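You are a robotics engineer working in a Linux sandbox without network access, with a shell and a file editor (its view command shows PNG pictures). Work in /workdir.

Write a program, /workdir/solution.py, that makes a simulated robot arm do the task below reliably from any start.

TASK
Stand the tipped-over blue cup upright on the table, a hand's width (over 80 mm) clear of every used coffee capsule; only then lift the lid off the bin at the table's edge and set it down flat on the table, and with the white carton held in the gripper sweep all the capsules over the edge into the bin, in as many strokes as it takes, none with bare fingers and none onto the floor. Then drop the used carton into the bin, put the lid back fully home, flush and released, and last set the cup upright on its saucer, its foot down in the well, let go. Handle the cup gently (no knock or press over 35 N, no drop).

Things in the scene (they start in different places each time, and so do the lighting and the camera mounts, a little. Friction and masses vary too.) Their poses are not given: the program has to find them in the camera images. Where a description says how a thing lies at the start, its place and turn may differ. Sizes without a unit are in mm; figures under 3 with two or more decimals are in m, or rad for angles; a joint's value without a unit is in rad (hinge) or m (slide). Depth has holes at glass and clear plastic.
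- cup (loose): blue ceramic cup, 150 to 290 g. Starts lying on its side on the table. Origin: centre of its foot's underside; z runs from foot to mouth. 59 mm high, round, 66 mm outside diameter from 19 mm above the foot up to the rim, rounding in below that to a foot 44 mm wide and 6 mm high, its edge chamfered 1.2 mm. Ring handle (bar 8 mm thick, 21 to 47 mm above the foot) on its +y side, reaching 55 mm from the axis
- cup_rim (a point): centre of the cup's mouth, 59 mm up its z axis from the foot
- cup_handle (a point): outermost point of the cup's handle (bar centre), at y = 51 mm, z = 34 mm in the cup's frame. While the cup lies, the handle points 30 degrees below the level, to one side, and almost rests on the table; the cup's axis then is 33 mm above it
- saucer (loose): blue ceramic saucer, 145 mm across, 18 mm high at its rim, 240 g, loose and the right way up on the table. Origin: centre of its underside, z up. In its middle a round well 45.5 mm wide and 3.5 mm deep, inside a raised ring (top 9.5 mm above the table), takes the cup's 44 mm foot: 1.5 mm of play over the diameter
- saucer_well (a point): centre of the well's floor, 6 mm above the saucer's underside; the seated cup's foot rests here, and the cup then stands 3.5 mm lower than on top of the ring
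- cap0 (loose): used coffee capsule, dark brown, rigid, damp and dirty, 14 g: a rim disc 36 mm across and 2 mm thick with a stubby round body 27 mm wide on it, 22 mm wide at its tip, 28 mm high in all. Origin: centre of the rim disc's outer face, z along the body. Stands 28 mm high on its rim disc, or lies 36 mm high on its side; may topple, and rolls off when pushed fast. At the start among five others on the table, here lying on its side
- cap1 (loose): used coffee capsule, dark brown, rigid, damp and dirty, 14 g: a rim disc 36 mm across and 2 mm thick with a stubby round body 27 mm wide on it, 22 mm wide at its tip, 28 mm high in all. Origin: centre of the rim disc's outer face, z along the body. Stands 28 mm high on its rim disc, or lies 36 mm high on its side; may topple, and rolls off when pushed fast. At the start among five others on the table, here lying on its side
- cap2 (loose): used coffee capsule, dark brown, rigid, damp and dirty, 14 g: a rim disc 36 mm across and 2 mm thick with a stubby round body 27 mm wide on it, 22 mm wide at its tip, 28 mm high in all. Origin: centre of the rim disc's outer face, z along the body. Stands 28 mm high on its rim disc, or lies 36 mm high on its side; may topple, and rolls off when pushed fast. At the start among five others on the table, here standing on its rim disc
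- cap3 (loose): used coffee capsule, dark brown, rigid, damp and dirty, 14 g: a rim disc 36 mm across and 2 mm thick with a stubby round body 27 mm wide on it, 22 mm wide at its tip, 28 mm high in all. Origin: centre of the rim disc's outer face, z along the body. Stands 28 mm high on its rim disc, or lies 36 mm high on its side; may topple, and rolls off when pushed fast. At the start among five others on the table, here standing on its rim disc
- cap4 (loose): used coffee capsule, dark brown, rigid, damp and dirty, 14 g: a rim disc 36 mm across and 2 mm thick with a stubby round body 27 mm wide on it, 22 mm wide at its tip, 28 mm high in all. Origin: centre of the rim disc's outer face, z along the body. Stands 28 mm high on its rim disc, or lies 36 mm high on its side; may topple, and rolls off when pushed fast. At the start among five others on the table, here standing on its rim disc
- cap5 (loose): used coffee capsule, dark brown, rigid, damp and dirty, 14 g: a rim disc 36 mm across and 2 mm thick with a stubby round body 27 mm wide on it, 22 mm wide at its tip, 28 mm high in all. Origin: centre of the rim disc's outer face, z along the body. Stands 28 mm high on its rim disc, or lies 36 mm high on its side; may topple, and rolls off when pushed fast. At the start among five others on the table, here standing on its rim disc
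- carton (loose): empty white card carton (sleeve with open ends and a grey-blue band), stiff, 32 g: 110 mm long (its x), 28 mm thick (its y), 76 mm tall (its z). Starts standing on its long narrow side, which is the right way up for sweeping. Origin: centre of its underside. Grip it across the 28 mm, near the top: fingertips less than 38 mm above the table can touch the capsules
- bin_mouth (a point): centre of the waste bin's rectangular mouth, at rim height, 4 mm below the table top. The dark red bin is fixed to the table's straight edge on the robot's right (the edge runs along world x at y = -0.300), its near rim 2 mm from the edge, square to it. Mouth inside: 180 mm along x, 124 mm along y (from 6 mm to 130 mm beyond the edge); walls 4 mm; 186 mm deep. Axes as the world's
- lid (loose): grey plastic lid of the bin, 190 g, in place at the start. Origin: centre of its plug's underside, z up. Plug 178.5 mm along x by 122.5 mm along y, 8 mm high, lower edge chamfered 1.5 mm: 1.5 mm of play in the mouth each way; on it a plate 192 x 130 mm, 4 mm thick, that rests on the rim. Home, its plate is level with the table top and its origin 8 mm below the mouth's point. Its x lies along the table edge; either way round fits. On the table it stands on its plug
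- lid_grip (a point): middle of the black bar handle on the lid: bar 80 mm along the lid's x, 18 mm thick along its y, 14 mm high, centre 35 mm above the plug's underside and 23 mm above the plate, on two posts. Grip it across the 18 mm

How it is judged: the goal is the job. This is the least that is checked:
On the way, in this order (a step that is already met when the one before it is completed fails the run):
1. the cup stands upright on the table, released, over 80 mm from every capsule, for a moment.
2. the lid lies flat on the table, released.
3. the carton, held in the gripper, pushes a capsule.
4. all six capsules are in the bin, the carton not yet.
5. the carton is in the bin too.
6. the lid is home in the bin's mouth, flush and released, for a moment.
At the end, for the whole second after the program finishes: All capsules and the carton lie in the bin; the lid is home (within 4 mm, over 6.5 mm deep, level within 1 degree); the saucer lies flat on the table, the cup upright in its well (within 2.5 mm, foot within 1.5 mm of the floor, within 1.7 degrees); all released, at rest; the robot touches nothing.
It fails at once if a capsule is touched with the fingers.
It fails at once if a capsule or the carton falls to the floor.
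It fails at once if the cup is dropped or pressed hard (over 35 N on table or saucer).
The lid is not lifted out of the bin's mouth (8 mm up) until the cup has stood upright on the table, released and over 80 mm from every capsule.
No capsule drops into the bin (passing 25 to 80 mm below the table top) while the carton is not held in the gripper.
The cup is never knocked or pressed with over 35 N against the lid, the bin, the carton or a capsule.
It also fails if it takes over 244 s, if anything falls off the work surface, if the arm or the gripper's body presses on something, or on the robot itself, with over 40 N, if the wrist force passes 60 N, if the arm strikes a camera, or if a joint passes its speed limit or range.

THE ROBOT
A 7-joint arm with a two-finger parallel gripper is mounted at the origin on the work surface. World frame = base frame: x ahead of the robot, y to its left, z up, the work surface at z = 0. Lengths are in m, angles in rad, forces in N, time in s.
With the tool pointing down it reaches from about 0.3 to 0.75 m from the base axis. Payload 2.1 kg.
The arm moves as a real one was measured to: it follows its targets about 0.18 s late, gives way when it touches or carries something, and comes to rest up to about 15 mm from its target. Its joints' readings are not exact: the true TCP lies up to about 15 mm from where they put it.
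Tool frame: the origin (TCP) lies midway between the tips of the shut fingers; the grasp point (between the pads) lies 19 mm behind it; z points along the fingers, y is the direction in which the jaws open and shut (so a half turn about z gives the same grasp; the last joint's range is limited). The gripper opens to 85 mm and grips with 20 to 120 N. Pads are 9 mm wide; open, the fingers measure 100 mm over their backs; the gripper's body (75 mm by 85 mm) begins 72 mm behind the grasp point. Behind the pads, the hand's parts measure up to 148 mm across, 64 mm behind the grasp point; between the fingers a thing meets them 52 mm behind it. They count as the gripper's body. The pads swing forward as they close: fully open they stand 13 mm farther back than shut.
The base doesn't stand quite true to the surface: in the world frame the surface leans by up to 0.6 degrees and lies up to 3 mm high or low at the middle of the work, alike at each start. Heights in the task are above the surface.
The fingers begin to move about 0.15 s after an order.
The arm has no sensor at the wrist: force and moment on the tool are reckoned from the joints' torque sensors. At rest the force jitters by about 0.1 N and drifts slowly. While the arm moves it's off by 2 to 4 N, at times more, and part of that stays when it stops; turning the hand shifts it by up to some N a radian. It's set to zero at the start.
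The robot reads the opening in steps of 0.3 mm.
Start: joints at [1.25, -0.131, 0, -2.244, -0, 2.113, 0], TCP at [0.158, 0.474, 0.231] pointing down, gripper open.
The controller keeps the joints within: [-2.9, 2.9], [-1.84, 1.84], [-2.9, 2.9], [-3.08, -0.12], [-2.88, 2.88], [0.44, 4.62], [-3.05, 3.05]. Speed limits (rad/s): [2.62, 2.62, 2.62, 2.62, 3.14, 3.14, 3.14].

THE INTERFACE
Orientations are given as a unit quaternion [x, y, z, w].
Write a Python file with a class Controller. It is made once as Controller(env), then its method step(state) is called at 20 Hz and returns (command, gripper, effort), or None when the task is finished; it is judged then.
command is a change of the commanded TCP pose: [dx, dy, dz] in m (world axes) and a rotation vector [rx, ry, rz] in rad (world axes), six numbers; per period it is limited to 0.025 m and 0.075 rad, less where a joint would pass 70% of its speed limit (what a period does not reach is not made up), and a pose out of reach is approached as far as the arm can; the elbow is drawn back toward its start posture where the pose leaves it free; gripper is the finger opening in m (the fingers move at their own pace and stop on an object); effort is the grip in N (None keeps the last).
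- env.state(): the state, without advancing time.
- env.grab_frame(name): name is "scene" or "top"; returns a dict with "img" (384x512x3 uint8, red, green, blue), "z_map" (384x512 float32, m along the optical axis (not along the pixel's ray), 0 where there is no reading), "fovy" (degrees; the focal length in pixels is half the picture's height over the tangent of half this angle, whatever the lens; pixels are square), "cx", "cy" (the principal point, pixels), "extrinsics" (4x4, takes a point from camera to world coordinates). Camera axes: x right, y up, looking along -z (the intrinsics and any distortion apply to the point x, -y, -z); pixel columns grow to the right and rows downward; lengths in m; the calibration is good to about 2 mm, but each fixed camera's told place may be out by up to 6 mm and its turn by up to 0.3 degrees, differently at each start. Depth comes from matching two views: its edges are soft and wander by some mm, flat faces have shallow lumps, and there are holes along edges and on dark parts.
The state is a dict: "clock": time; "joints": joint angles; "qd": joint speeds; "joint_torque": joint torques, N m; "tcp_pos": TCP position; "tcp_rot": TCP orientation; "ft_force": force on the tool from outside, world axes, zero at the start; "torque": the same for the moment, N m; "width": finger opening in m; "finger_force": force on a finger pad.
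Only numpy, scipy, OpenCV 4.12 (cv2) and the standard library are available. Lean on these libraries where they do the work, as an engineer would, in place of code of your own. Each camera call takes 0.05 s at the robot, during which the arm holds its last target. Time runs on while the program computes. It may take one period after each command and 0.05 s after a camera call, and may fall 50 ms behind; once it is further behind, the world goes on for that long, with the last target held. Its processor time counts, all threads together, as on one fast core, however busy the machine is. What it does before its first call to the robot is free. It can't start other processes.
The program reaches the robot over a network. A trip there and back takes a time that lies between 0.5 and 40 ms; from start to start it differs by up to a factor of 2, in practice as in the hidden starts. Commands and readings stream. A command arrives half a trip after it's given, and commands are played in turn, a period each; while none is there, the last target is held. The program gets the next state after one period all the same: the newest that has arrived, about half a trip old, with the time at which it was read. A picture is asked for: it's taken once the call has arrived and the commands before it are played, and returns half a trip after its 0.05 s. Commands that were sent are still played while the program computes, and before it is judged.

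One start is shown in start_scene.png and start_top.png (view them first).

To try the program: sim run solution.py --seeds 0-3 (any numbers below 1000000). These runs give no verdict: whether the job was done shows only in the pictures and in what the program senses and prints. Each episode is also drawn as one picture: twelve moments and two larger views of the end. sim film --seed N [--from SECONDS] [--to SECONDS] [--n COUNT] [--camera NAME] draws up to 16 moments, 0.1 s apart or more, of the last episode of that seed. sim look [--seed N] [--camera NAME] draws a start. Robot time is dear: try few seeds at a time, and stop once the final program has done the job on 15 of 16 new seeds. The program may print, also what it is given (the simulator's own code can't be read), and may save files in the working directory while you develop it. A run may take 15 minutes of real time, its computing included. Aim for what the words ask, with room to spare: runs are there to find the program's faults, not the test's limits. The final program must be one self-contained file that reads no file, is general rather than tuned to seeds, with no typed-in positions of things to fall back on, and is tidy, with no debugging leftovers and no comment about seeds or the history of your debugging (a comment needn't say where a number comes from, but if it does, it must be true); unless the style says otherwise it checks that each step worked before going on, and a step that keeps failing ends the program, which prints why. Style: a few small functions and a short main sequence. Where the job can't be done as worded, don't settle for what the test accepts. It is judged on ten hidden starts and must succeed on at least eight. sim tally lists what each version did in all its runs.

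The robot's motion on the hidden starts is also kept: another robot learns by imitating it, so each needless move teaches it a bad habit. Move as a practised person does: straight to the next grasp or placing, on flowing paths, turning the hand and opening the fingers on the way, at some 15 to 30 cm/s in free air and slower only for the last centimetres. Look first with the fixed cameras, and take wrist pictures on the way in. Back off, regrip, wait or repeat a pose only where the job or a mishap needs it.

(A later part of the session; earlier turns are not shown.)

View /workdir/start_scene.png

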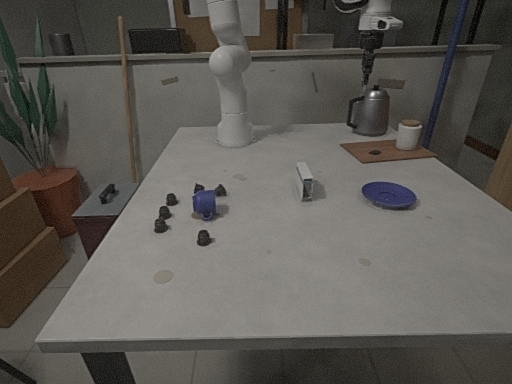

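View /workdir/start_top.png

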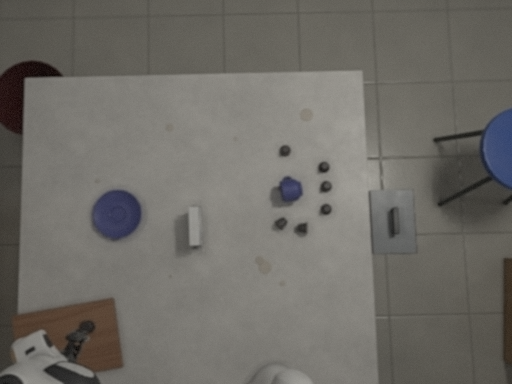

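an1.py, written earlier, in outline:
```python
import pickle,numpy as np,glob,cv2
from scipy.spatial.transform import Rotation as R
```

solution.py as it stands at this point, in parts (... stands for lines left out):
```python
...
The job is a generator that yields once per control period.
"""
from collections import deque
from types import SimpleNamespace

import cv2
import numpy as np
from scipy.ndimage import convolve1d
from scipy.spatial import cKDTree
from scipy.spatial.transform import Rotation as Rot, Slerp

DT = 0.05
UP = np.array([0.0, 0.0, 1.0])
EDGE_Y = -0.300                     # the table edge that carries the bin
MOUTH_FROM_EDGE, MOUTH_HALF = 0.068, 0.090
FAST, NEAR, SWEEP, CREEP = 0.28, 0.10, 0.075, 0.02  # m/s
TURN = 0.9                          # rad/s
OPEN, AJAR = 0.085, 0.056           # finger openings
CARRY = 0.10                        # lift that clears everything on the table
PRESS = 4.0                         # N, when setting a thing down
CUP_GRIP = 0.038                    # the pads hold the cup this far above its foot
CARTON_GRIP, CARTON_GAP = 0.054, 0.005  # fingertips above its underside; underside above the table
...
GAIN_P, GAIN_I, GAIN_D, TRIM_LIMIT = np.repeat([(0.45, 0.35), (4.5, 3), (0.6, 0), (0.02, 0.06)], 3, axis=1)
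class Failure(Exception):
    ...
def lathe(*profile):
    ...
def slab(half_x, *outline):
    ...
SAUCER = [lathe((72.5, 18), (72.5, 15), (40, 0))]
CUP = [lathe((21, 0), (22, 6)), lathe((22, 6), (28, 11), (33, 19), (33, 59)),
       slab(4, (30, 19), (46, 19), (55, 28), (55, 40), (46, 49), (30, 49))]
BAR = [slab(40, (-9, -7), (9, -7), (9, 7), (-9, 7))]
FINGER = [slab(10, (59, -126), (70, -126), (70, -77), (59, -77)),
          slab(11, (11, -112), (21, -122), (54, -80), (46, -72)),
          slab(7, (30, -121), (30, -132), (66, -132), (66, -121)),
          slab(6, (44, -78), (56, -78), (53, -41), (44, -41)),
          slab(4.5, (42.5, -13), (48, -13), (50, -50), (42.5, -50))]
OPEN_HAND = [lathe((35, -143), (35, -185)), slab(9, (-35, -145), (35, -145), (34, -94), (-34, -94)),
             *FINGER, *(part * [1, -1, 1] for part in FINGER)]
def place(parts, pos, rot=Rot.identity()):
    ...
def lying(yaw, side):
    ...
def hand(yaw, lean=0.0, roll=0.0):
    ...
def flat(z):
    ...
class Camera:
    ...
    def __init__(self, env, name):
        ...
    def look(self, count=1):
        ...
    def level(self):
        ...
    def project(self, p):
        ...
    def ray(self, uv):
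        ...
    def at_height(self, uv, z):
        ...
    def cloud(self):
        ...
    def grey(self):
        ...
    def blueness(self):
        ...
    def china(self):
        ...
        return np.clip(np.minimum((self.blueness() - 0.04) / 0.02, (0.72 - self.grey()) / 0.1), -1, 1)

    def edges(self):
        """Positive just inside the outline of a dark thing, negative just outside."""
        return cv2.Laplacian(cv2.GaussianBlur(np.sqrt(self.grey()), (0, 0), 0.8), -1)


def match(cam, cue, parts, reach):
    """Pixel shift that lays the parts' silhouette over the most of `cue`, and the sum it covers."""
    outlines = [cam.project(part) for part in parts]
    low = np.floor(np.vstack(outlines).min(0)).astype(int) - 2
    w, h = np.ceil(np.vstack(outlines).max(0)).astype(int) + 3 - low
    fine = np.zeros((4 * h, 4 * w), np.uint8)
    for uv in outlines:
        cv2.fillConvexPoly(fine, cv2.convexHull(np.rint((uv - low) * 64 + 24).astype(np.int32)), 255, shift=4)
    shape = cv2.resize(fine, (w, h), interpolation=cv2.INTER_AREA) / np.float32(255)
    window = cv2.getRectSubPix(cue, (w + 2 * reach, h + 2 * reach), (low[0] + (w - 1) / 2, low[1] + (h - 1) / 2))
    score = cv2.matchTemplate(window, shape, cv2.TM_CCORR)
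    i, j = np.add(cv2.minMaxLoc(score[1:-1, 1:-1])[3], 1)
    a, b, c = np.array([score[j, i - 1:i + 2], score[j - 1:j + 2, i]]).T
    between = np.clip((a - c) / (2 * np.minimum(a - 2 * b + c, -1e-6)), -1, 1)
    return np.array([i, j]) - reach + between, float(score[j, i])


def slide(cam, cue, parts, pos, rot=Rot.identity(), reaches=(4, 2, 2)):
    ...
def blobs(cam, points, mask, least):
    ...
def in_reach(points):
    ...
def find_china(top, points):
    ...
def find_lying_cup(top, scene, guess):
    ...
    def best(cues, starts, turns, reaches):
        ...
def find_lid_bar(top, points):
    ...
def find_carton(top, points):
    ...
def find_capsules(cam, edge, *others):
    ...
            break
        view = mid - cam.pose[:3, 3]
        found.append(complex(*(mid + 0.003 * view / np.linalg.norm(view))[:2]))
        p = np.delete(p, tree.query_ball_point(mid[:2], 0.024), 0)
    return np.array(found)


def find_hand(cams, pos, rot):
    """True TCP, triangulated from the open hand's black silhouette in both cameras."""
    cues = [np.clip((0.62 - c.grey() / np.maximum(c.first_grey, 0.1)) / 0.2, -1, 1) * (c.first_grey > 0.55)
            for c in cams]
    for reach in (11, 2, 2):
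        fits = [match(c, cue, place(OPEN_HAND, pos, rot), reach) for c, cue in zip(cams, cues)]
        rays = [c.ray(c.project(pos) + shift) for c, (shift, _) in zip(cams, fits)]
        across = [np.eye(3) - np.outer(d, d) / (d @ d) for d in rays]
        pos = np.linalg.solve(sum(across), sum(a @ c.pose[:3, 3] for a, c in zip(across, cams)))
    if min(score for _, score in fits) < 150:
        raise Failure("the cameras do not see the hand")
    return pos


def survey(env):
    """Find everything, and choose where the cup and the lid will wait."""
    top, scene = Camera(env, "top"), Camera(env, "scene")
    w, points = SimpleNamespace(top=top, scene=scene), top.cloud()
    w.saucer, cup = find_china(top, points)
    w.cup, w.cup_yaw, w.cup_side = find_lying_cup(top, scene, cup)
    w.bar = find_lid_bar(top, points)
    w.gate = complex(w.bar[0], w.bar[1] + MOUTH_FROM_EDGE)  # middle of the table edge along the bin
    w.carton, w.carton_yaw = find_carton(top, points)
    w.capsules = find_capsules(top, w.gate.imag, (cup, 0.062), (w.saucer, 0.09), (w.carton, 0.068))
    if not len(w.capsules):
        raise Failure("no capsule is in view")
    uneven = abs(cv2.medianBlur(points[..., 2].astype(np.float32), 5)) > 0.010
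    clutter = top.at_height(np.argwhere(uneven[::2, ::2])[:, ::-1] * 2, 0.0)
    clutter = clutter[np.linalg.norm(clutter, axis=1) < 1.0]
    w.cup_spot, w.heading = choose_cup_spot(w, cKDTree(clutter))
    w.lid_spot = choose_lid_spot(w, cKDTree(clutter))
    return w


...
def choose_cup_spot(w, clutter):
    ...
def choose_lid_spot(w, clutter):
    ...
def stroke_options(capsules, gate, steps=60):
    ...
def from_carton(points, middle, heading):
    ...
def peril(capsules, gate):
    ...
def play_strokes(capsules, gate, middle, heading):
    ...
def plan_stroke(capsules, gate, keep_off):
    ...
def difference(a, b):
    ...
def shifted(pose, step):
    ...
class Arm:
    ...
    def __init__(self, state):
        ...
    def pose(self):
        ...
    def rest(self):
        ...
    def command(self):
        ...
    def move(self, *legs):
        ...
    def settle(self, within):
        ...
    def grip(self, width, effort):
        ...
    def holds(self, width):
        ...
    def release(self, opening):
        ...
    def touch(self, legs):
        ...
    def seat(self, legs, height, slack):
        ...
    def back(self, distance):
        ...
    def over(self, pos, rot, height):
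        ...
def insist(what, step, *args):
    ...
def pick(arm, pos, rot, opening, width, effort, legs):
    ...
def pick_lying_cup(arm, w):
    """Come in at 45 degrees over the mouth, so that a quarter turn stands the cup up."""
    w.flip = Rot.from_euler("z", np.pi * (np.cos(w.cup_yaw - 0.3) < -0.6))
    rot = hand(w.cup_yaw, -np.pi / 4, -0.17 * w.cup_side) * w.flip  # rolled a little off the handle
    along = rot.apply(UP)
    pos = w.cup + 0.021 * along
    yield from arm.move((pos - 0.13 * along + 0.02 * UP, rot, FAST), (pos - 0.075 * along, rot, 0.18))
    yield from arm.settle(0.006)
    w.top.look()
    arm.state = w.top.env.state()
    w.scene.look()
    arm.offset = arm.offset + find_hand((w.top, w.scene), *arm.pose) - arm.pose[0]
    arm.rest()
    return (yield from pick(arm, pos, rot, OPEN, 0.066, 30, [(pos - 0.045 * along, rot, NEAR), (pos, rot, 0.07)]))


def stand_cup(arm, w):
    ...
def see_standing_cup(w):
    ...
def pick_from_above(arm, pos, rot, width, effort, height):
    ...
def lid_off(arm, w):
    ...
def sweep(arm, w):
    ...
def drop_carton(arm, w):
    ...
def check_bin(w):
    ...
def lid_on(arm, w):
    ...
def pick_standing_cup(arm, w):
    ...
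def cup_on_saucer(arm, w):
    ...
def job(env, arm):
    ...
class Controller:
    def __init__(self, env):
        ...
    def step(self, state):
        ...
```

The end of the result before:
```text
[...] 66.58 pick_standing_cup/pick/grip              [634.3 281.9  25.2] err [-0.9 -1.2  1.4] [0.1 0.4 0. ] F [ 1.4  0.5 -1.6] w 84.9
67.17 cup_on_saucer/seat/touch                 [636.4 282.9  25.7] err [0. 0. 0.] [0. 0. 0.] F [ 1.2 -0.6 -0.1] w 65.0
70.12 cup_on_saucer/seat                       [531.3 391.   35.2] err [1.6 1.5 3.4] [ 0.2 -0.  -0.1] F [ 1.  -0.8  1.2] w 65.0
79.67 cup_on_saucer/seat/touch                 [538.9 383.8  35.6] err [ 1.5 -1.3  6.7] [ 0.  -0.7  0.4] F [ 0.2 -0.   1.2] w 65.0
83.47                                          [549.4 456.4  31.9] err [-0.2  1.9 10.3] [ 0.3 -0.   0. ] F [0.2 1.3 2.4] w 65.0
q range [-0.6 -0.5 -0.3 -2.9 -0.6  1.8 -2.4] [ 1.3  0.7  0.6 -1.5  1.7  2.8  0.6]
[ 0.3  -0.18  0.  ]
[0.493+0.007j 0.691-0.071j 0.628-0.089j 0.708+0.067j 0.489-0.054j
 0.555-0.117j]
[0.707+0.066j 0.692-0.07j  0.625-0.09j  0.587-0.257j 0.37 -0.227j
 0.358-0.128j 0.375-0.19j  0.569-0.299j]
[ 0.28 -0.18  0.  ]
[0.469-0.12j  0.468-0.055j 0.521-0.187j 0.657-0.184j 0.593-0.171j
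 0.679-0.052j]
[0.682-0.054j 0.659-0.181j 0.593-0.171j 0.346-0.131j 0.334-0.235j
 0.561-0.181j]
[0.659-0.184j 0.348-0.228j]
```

```bash
cd /workdir; cat > rep.py <<'E'
import pickle,numpy as np,cv2,solution as S
from solution import *
np.set_printoptions(precision=1,suppress=True,linewidth=200)
def load(tag): return pickle.load(open(f'runs/{tag}.pkl','rb'))
def cam(d,i):
    n,st,f=d['frames'][i];c=Camera.__new__(Camera);c.__dict__.update(d['cams'][n]);c.name=n;c.img=f['img'].astype(np.float32);c.depth=f['z_map'];c.st=st
    f0=[x[2] for x in d['frames'] if x[0]==n][:3];c.first_grey=np.mean([g['img'] for g in f0],0,dtype=np.float32)@(1/(3*c.white));return c
def draw(cam,partsl,c,H=32,S=6):
    c=cam.project(c).astype(int)
    im=cv2.resize(cam.img[c[1]-H:c[1]+H,c[0]-H:c[0]+H,::-1],None,fx=S,fy=S,interpolation=cv2.INTER_CUBIC);im=cv2.convertScaleAbs(im,alpha=1.7)
    for p in partsl: cv2.polylines(im,[cv2.convexHull(np.rint(((cam.project(p)-c+H+.5)*S-.5)*16).astype(np.int32))],True,(0,255,255),1,cv2.LINE_AA,4)
    return im
E
cat > t11.py <<'E'
from rep import *
rows=[]
for tag in ('217822656','218937671','218882170','218961160','219142556'):
    d=load(tag);w=d['w'];off=d['log'][-1]['off']
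    print(tag,'spot',w['cup_spot']*1e3,'cup',w['cup']*1e3,'diff',(w['cup']-w['cup_spot'])*1e3,'saucer',w['saucer']*1e3)
    t,s=cam(d,6),cam(d,7);r=Rot.from_quat(t.st['tcp_rot']);p=t.st['tcp_pos']+off
    row=[draw(c,place(OPEN_HAND,p,r),p+r.apply([0,0,-.06])) for c in(t,s)]
    c=cam(d,8);turn=Rot.from_euler('z',w['cup_turn'].as_euler('ZYX')[0]);row+=[draw(c,place(CUP,w['cup'],turn),w['cup'],16,12),draw(c,[],w['cup'],16,12),draw(c,place(SAUCER,w['saucer']),w['saucer'])]
    rows.append(np.hstack(row))
cv2.imwrite('v1.png',np.vstack(rows))
L=[l for l in d['log'] if l['name'].startswith('cup_on')]
from an1 import plot
t=np.array([l['st']['clock'] for l in L]);m=(t>69)&(t<80);P=np.array([l['pos'] for l in L])[m]*1e3;G=np.array([l['goal'] for l in L])[m]*1e3
plot([('z',t[m],np.c_[P[:,2],G[:,2]]),('xy',t[m],np.c_[P[:,:2],G[:,:2]]-np.tile(G[10,:2],2)),('F',t[m],np.array([l['st']['ft_force'] for l in L])[m])],'v.png')
E
python3 t11.py; sim film --seed 4 --from 69.5 --to 79.5 --n 6 --camera scene
```

View /workdir/v1.png

View /workdir/v.png

```text
217822656 spot [547.3 304.2   0. ] cup [550.7 296.7   0. ] diff [ 3.4 -7.4  0. ] saucer [457.4 411.4   0. ]
218937671 spot [581.8 350.4   0. ] cup [586.4 341.3   0. ] diff [ 4.6 -9.   0. ] saucer [443.7 349.3   0. ]
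218882170 spot [566.3 326.4   0. ] cup [566.4 302.4   0. ] diff [  0.1 -24.    0. ] saucer [428.4 302.1   0. ]
218961160 spot [583.5 365.8   0. ] cup [585.5 355.    0. ] diff [  2.  -10.8   0. ] saucer [443.5 365.9   0. ]
219142556 spot [629.4 268.1   0. ] cup [646.3 269.7   0. ] diff [16.9  1.6  0. ] saucer [540.9 375.9   0. ]
picture: /workdir/pics/part_1_4.png
```

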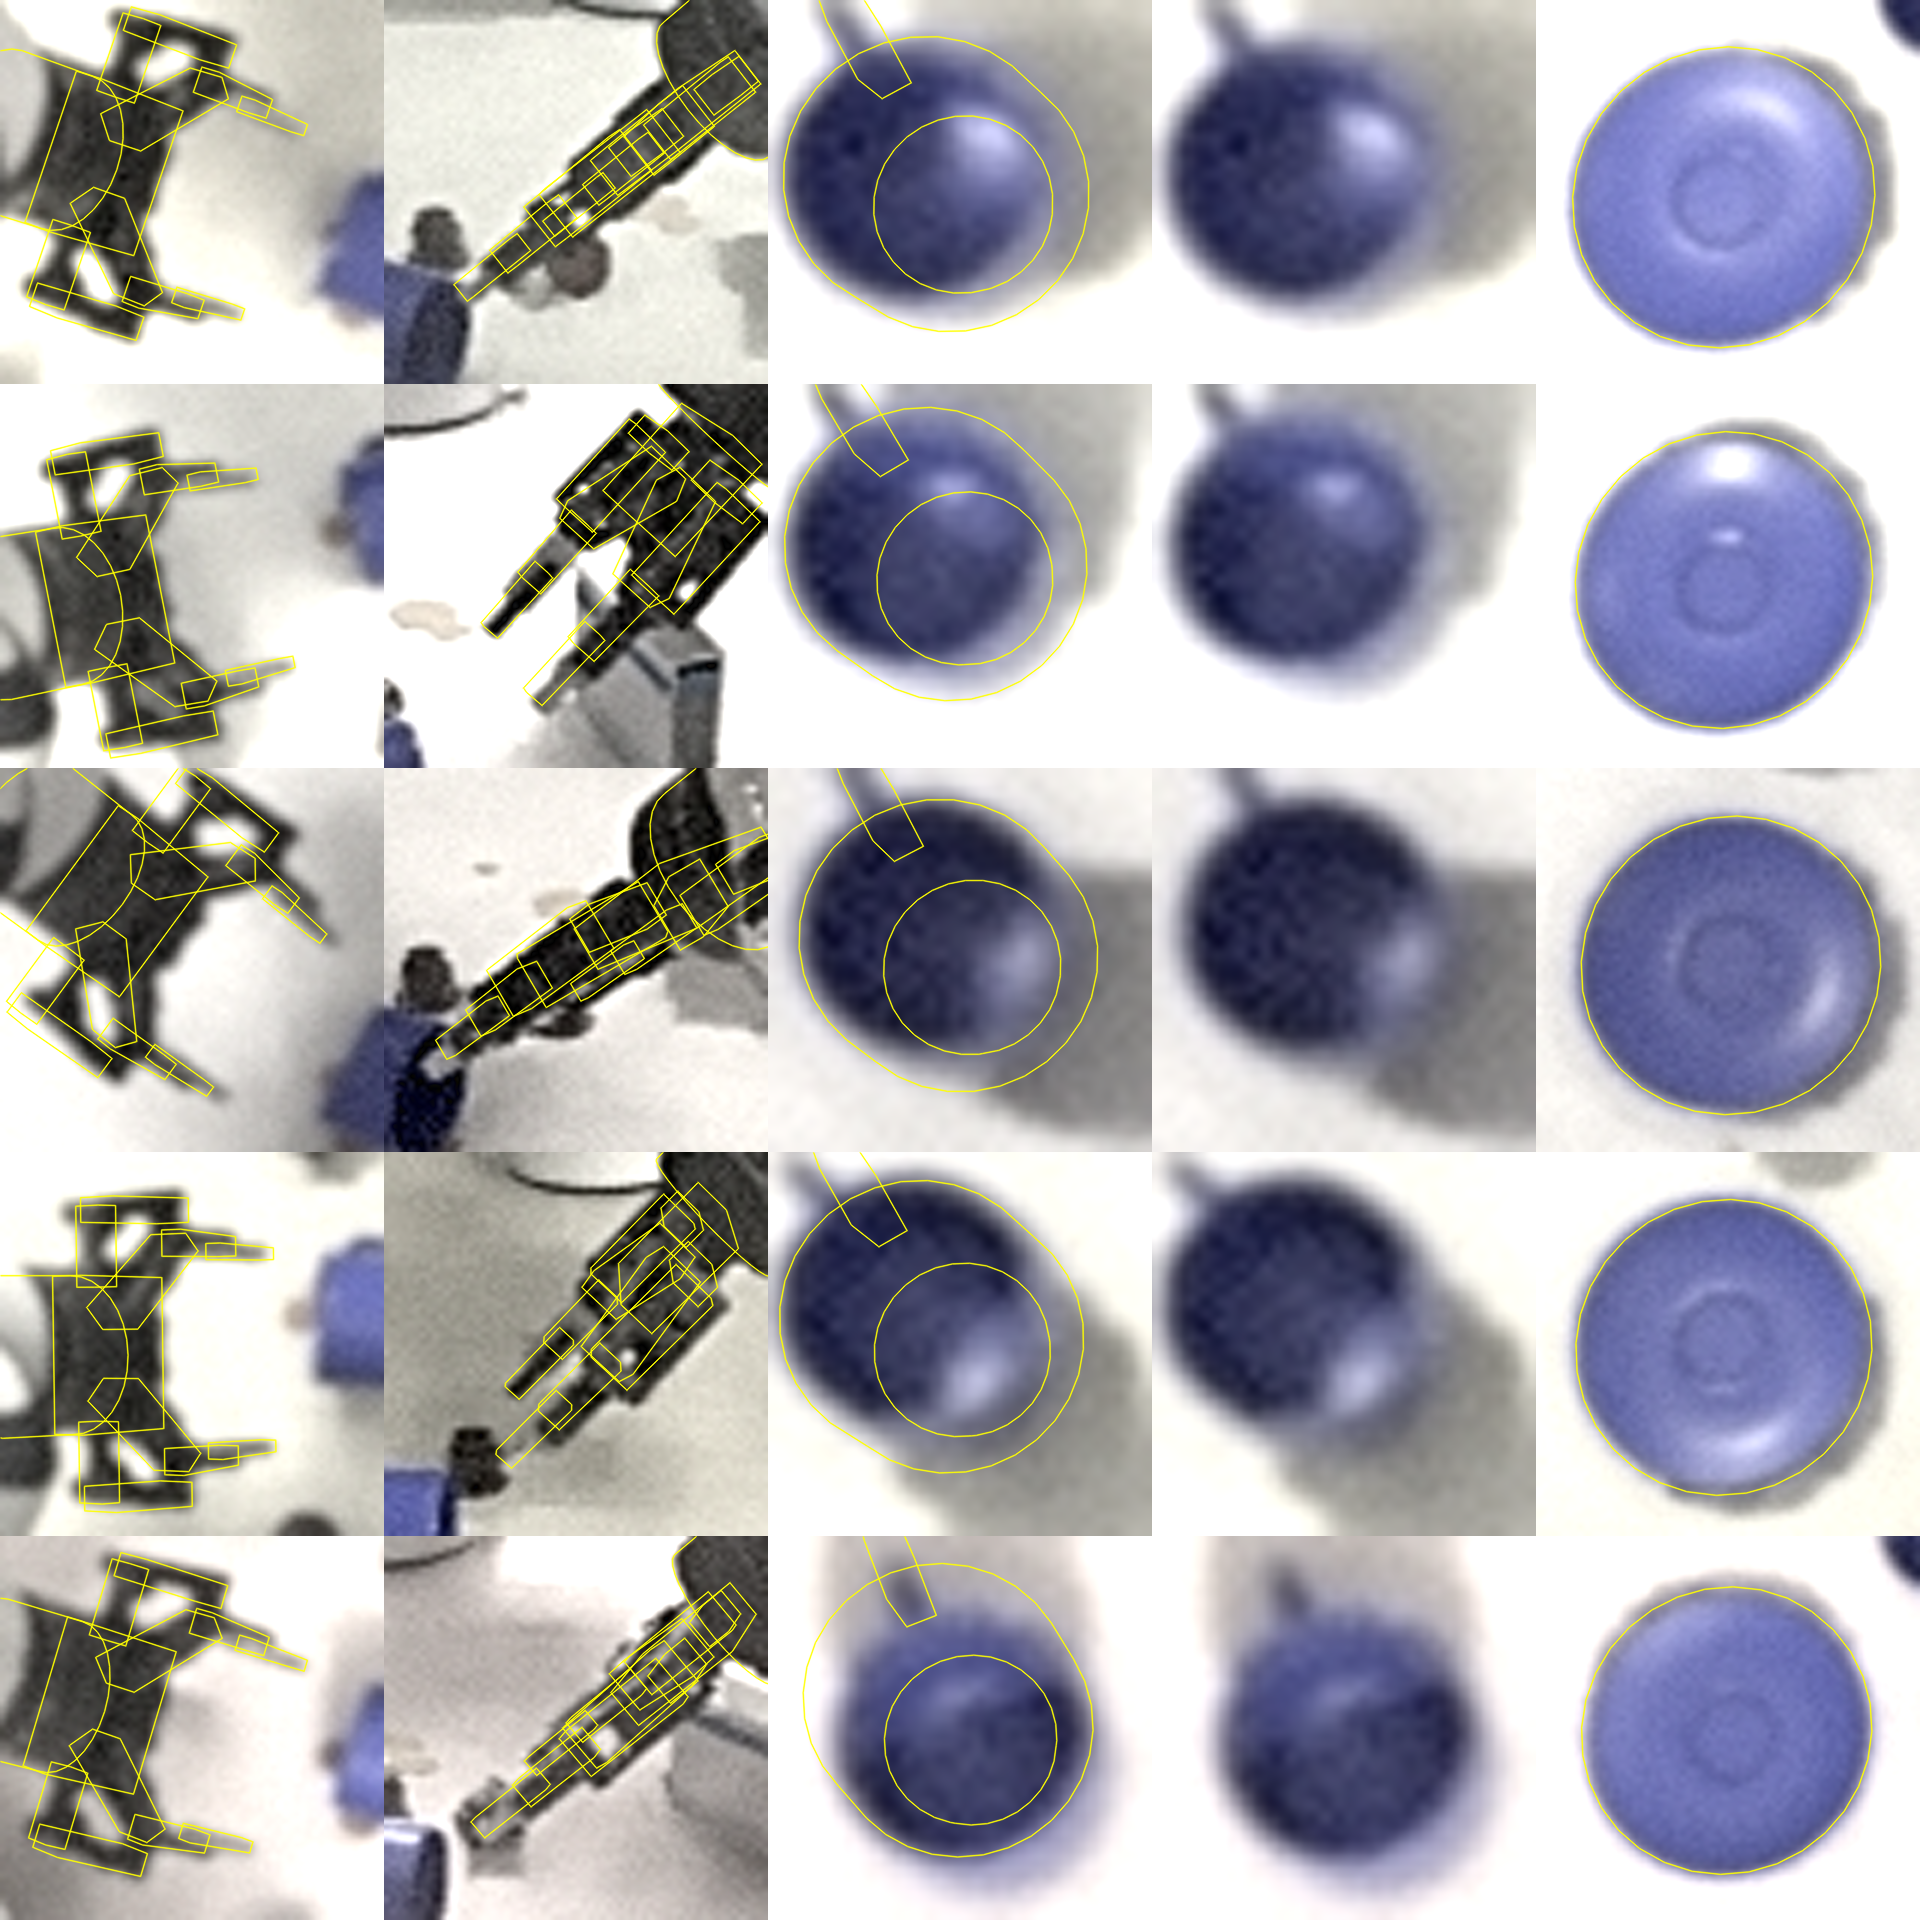

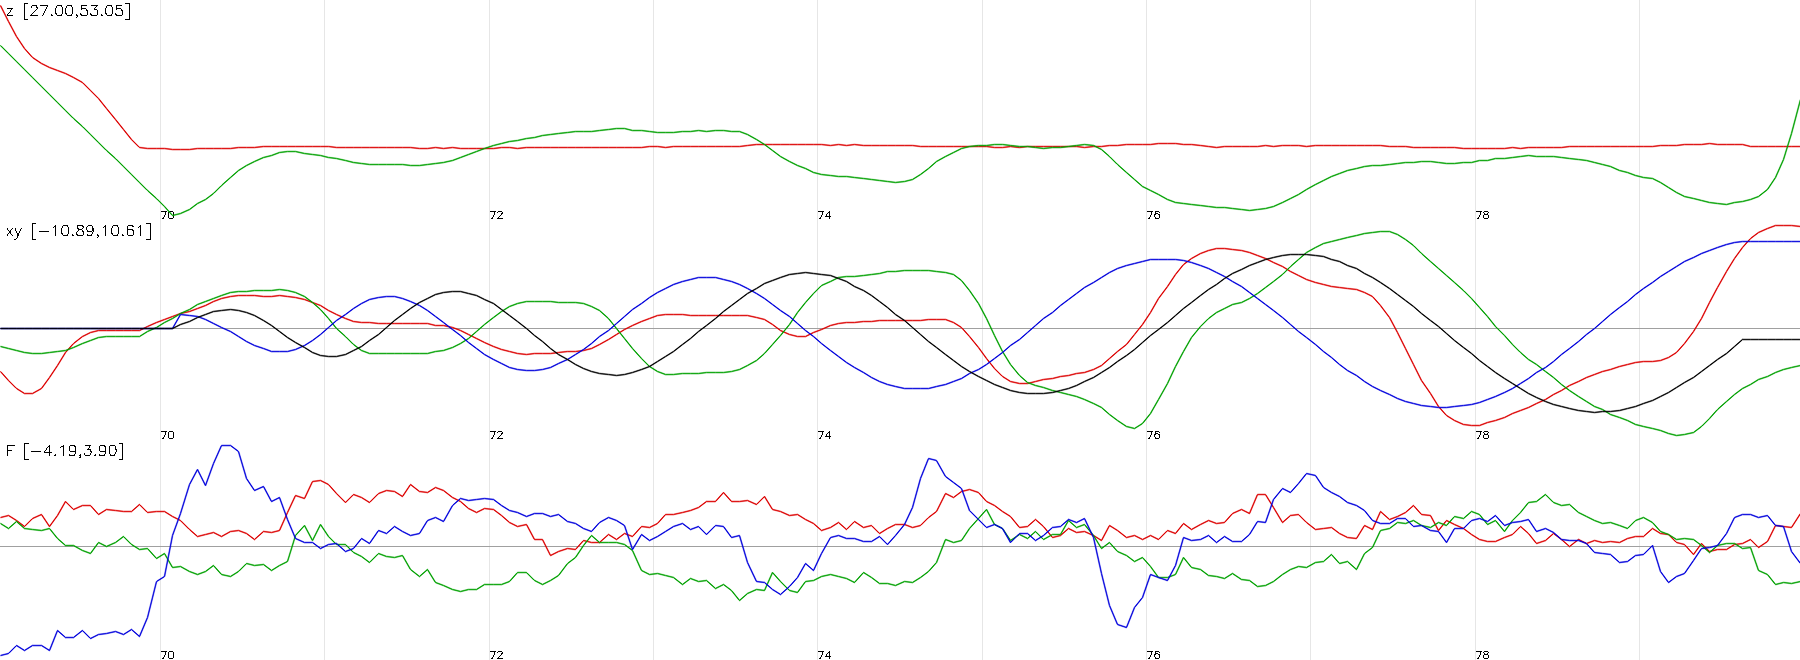

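```bash
cd /workdir; sim film --seed 4 --from 69.5 --to 79.5 --n 11 --camera scene; python3 -c "
import cv2,glob,os;f=max(glob.glob('pics/part*'),key=os.path.getmtime);im=cv2.imread(f);print(f,im.shape);cv2.imwrite('v.png',im)"
```

View /workdir/v.png

```text
picture: /workdir/pics/part_2_4.png
pics/part_2_4.png (675, 1200, 3)
```

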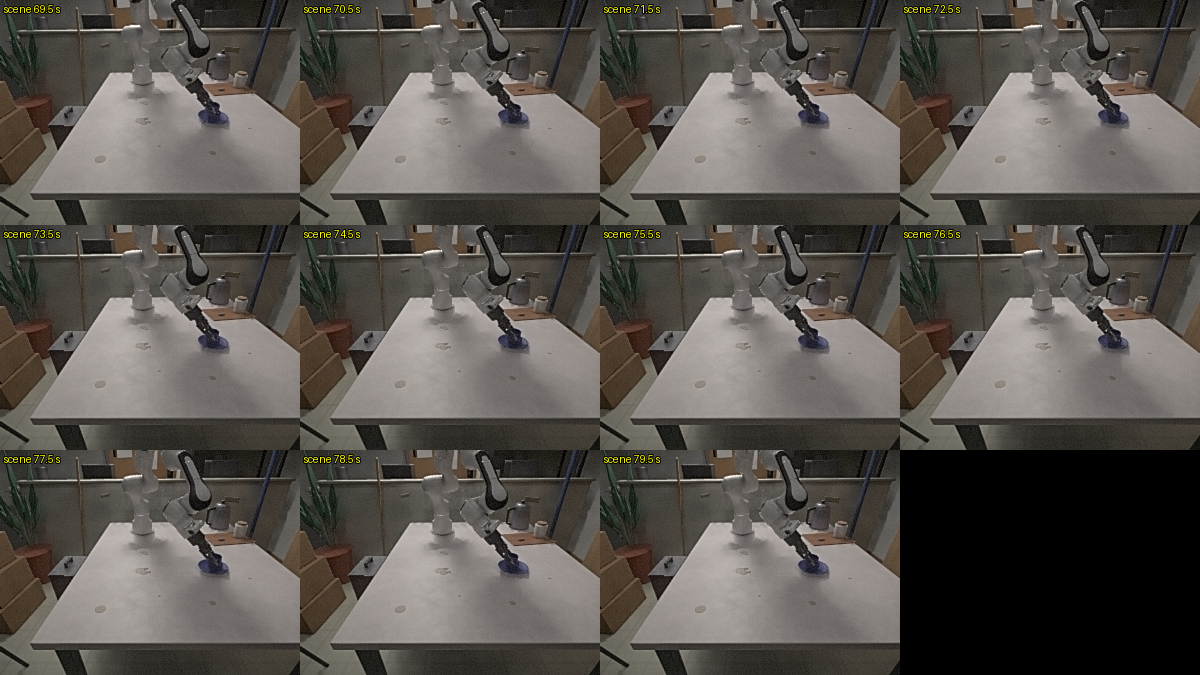

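```bash
cd /workdir; cat > t12.py <<'E'
import cv2,numpy as np
im=cv2.imread('pics/part_2_4.png').astype(np.float32);row=[]
for k in range(11):
    t=im[k//4*225:(k//4+1)*225,k%4*300:(k%4+1)*300][95:135,190:240];row.append(cv2.resize(t*1.8,None,fx=6,fy=6,interpolation=cv2.INTER_CUBIC))
    g=t.mean(2)[22:25].mean(0);d=np.gradient(g);f=lambda a,o:(lambda w:(w*np.arange(len(w))).sum()/w.sum()+o)(np.maximum(a-a.max()*.4,0))
    print(69.5+k,round(f(-d[:16],0),2),round(f(d[32:46],32),2))
cv2.imwrite('v.png',np.vstack([np.hstack(row[:6]),np.hstack(row[5:])]).clip(0,255).astype(np.uint8))
E
python3 t12.py
```

View /workdir/v.png

```text
69.5 9.03 38.12
70.5 9.07 38.11
71.5 9.22 38.13
72.5 9.32 38.11
73.5 9.24 38.14
74.5 9.22 36.67
75.5 9.34 38.14
76.5 9.26 38.13
77.5 9.38 36.53
78.5 9.47 38.23
79.5 9.25 38.24
```

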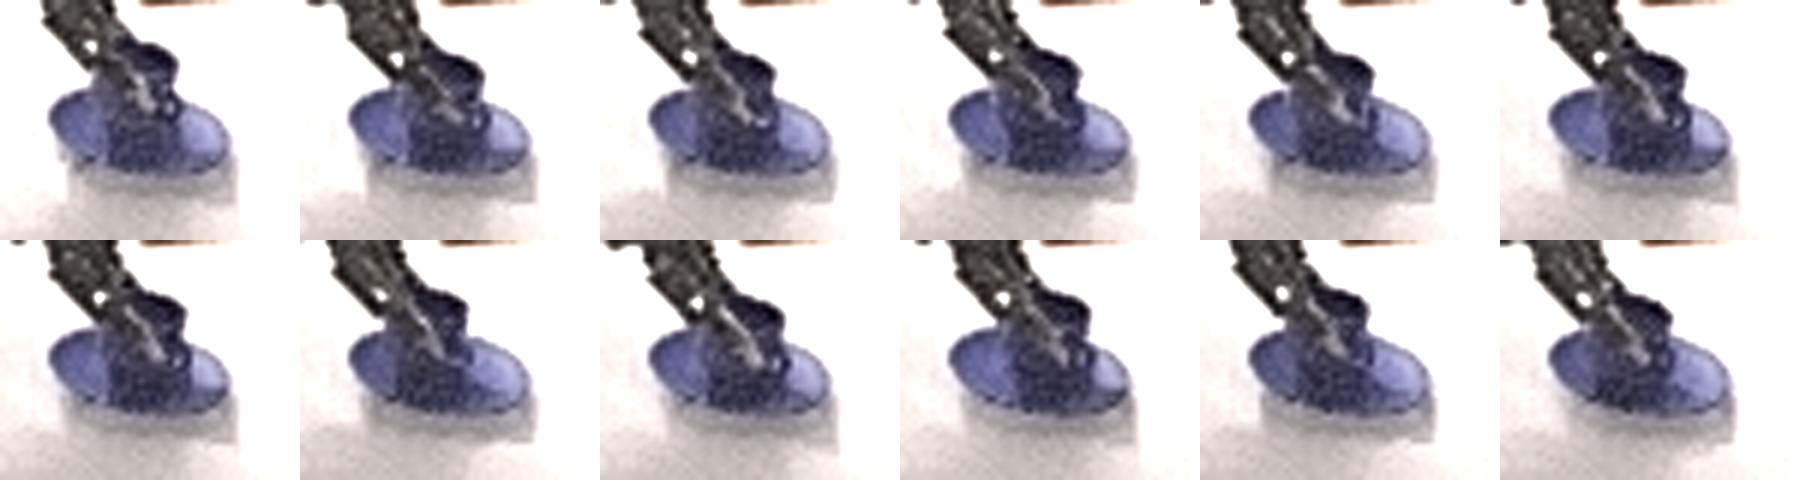

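```bash
cd /workdir; python3 - <<'E'
s=open('solution.py').read()
def rep(a,b):
    global s
    assert a in s,a
    s=s.replace(a,b)
def between(a,b,new):
    global s
    i=s.index(a);j=s.index(b,i);s=s[:i]+new+s[j:]
rep('''def match(cam, cue, parts, reach):
    """Pixel shift that lays the parts' silhouette over the most of `cue`, and the sum it covers."""
''','''def coverage(cam, cue, parts, reach):
    """Sum of `cue` under the parts' silhouette, for each shift of up to `reach` pixels."""
''')
between("    score = cv2.matchTemplate","def blobs",'''    return cv2.matchTemplate(window, shape, cv2.TM_CCORR)


def slide(cam, cue, parts, pos, rot=Rot.identity(), reaches=(4, 2, 2)):
    """Slide a shape level over the table until it fits the picture; returns its place and score."""
    for reach in reaches:
        score = coverage(cam, cue, place(parts, pos, rot), reach)
        i, j = np.add(cv2.minMaxLoc(score[1:-1, 1:-1])[3], 1)
        a, b, c = np.array([score[j, i - 1:i + 2], score[j - 1:j + 2, i]]).T
        between = np.clip((a - c) / (2 * np.minimum(a - 2 * b + c, -1e-6)), -1, 1)
        pos = cam.at_height(cam.project(pos) + [i, j] + between - reach, pos[2])
    return pos, float(score[j, i])


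''')
between("def find_hand(","def survey",'''def find_hand(top, scene, pos, rot):
    """True TCP: the top camera gives its line of sight, the scene camera its height on that line."""
    above, ahead = (np.clip((0.62 - c.grey() / np.maximum(c.first_grey, 0.1)) / 0.2, -1, 1) * (c.first_grey > 0.55)
                    + 5 * c.edges() for c in (top, scene))
    for _ in range(2):
        pos, score = slide(top, above, OPEN_HAND, pos, rot, (10, 2))
        line = np.array([top.at_height(top.project(pos), z) for z in pos[2] + np.linspace(-0.025, 0.025, 101)])
        shifts = (scene.project(line) - scene.project(pos) + 14).T[::-1]
        scores = map_coordinates(coverage(scene, ahead, place(OPEN_HAND, pos, rot), 14), shifts)
        pos = line[scores.argmax()]
    if min(score, scores.max()) < 150:
        raise Failure("the cameras do not see the hand")
    return pos


''')
rep("import convolve1d","import convolve1d, map_coordinates")
rep("find_hand((w.top, w.scene), *arm.pose)","find_hand(w.top, w.scene, *arm.pose)")
rep("BAR = [","MOUTH = [lathe((31, 59))]\nBAR = [")
open('solution.py','w').write(s)
E
cat > t11.py <<'E'
from rep import *
import sys
rows=[]
for tag in sys.argv[1:]:
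    d=load(tag);w=d['w'];off=d['log'][-1]['off']
    t,s=cam(d,6),cam(d,7);r=Rot.from_quat(t.st['tcp_rot']);p=find_hand(t,s,t.st['tcp_pos'],r)
    row=[draw(c,place(OPEN_HAND,p,r),p+r.apply([0,0,-.06])) for c in(t,s)]
    c=cam(d,8);c2=cam(d,9);c.img=(c.img+c2.img)/2
    p0,sc0=slide(c,c.china(),MOUTH,w['cup_spot'],reaches=(12,2));E=c.edges()
    fits=[slide(c,E,[lathe((rr,59))],p0) for rr in(29,30,31,32,33)];q=fits[2][0]
    print(tag,'off',off*1e3,(p-t.st['tcp_pos'])*1e3,'new-old',(q-w['cup'])[:2]*1e3,'china',(p0-q)[:2]*1e3,round(sc0),[np.r_[(f[0]-q)[:2]*1e3,f[1]].round(1).tolist() for f in fits])
    row+=[draw(c,place(MOUTH,q),q+.059*UP,16,12),draw(c,[],q+.059*UP,16,12)]
    rows.append(np.hstack(row))
cv2.imwrite('v1.png',np.vstack(rows))
E
python3 t11.py 217822656 218937671 218882170 218961160 219142556
```

View /workdir/v1.png

```text
217822656 off [-1.8  7.6  2.9] [-1.4  6.6  2. ] new-old [0.7 1.7] china [-0.3 -2.6] 366 [[-0.5, 1.6, 6.1], [-0.2, 0.9, 6.4], [0.0, 0.0, 6.4], [0.1, -1.0, 6.3], [-0.1, -2.2, 6.0]]
218937671 off [-11.6  14.6   5.6] [-11.   12.2   2. ] new-old [0.6 1.7] china [ 0.  -2.2] 359 [[-0.8, 0.7, 6.2], [-0.5, 0.4, 6.4], [0.0, 0.0, 6.3], [0.5, -0.7, 5.9], [1.1, -1.7, 5.5]]
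218882170 off [ 2.7 18.1  6.5] [ 2.5  8.1 -3. ] new-old [1.7 1.5] china [-0.4 -0.8] 361 [[1.1, 2.1, 7.3], [0.5, 1.0, 7.4], [0.0, 0.0, 7.3], [-0.6, -1.2, 7.1], [-1.3, -2.4, 6.8]]
218961160 off [-6.9 -0.7  2.9] [-6.3 -1.3  1.5] new-old [2.9 1.8] china [-2.2 -2.2] 348 [[1.6, 2.0, 7.2], [1.0, 1.3, 7.1], [0.0, 0.0, 6.8], [-1.5, -1.7, 6.6], [-2.4, -2.7, 6.5]]
219142556 off [-10.2   6.    1.3] [-10.    4.6   1.5] new-old [-10.1  -6.3] china [-0.3 -1.1] 344 [[-1.4, 0.2, 6.0], [-0.7, 0.0, 6.3], [0.0, 0.0, 6.4], [0.8, -0.2, 6.3], [1.6, -0.2, 6.0]]
```

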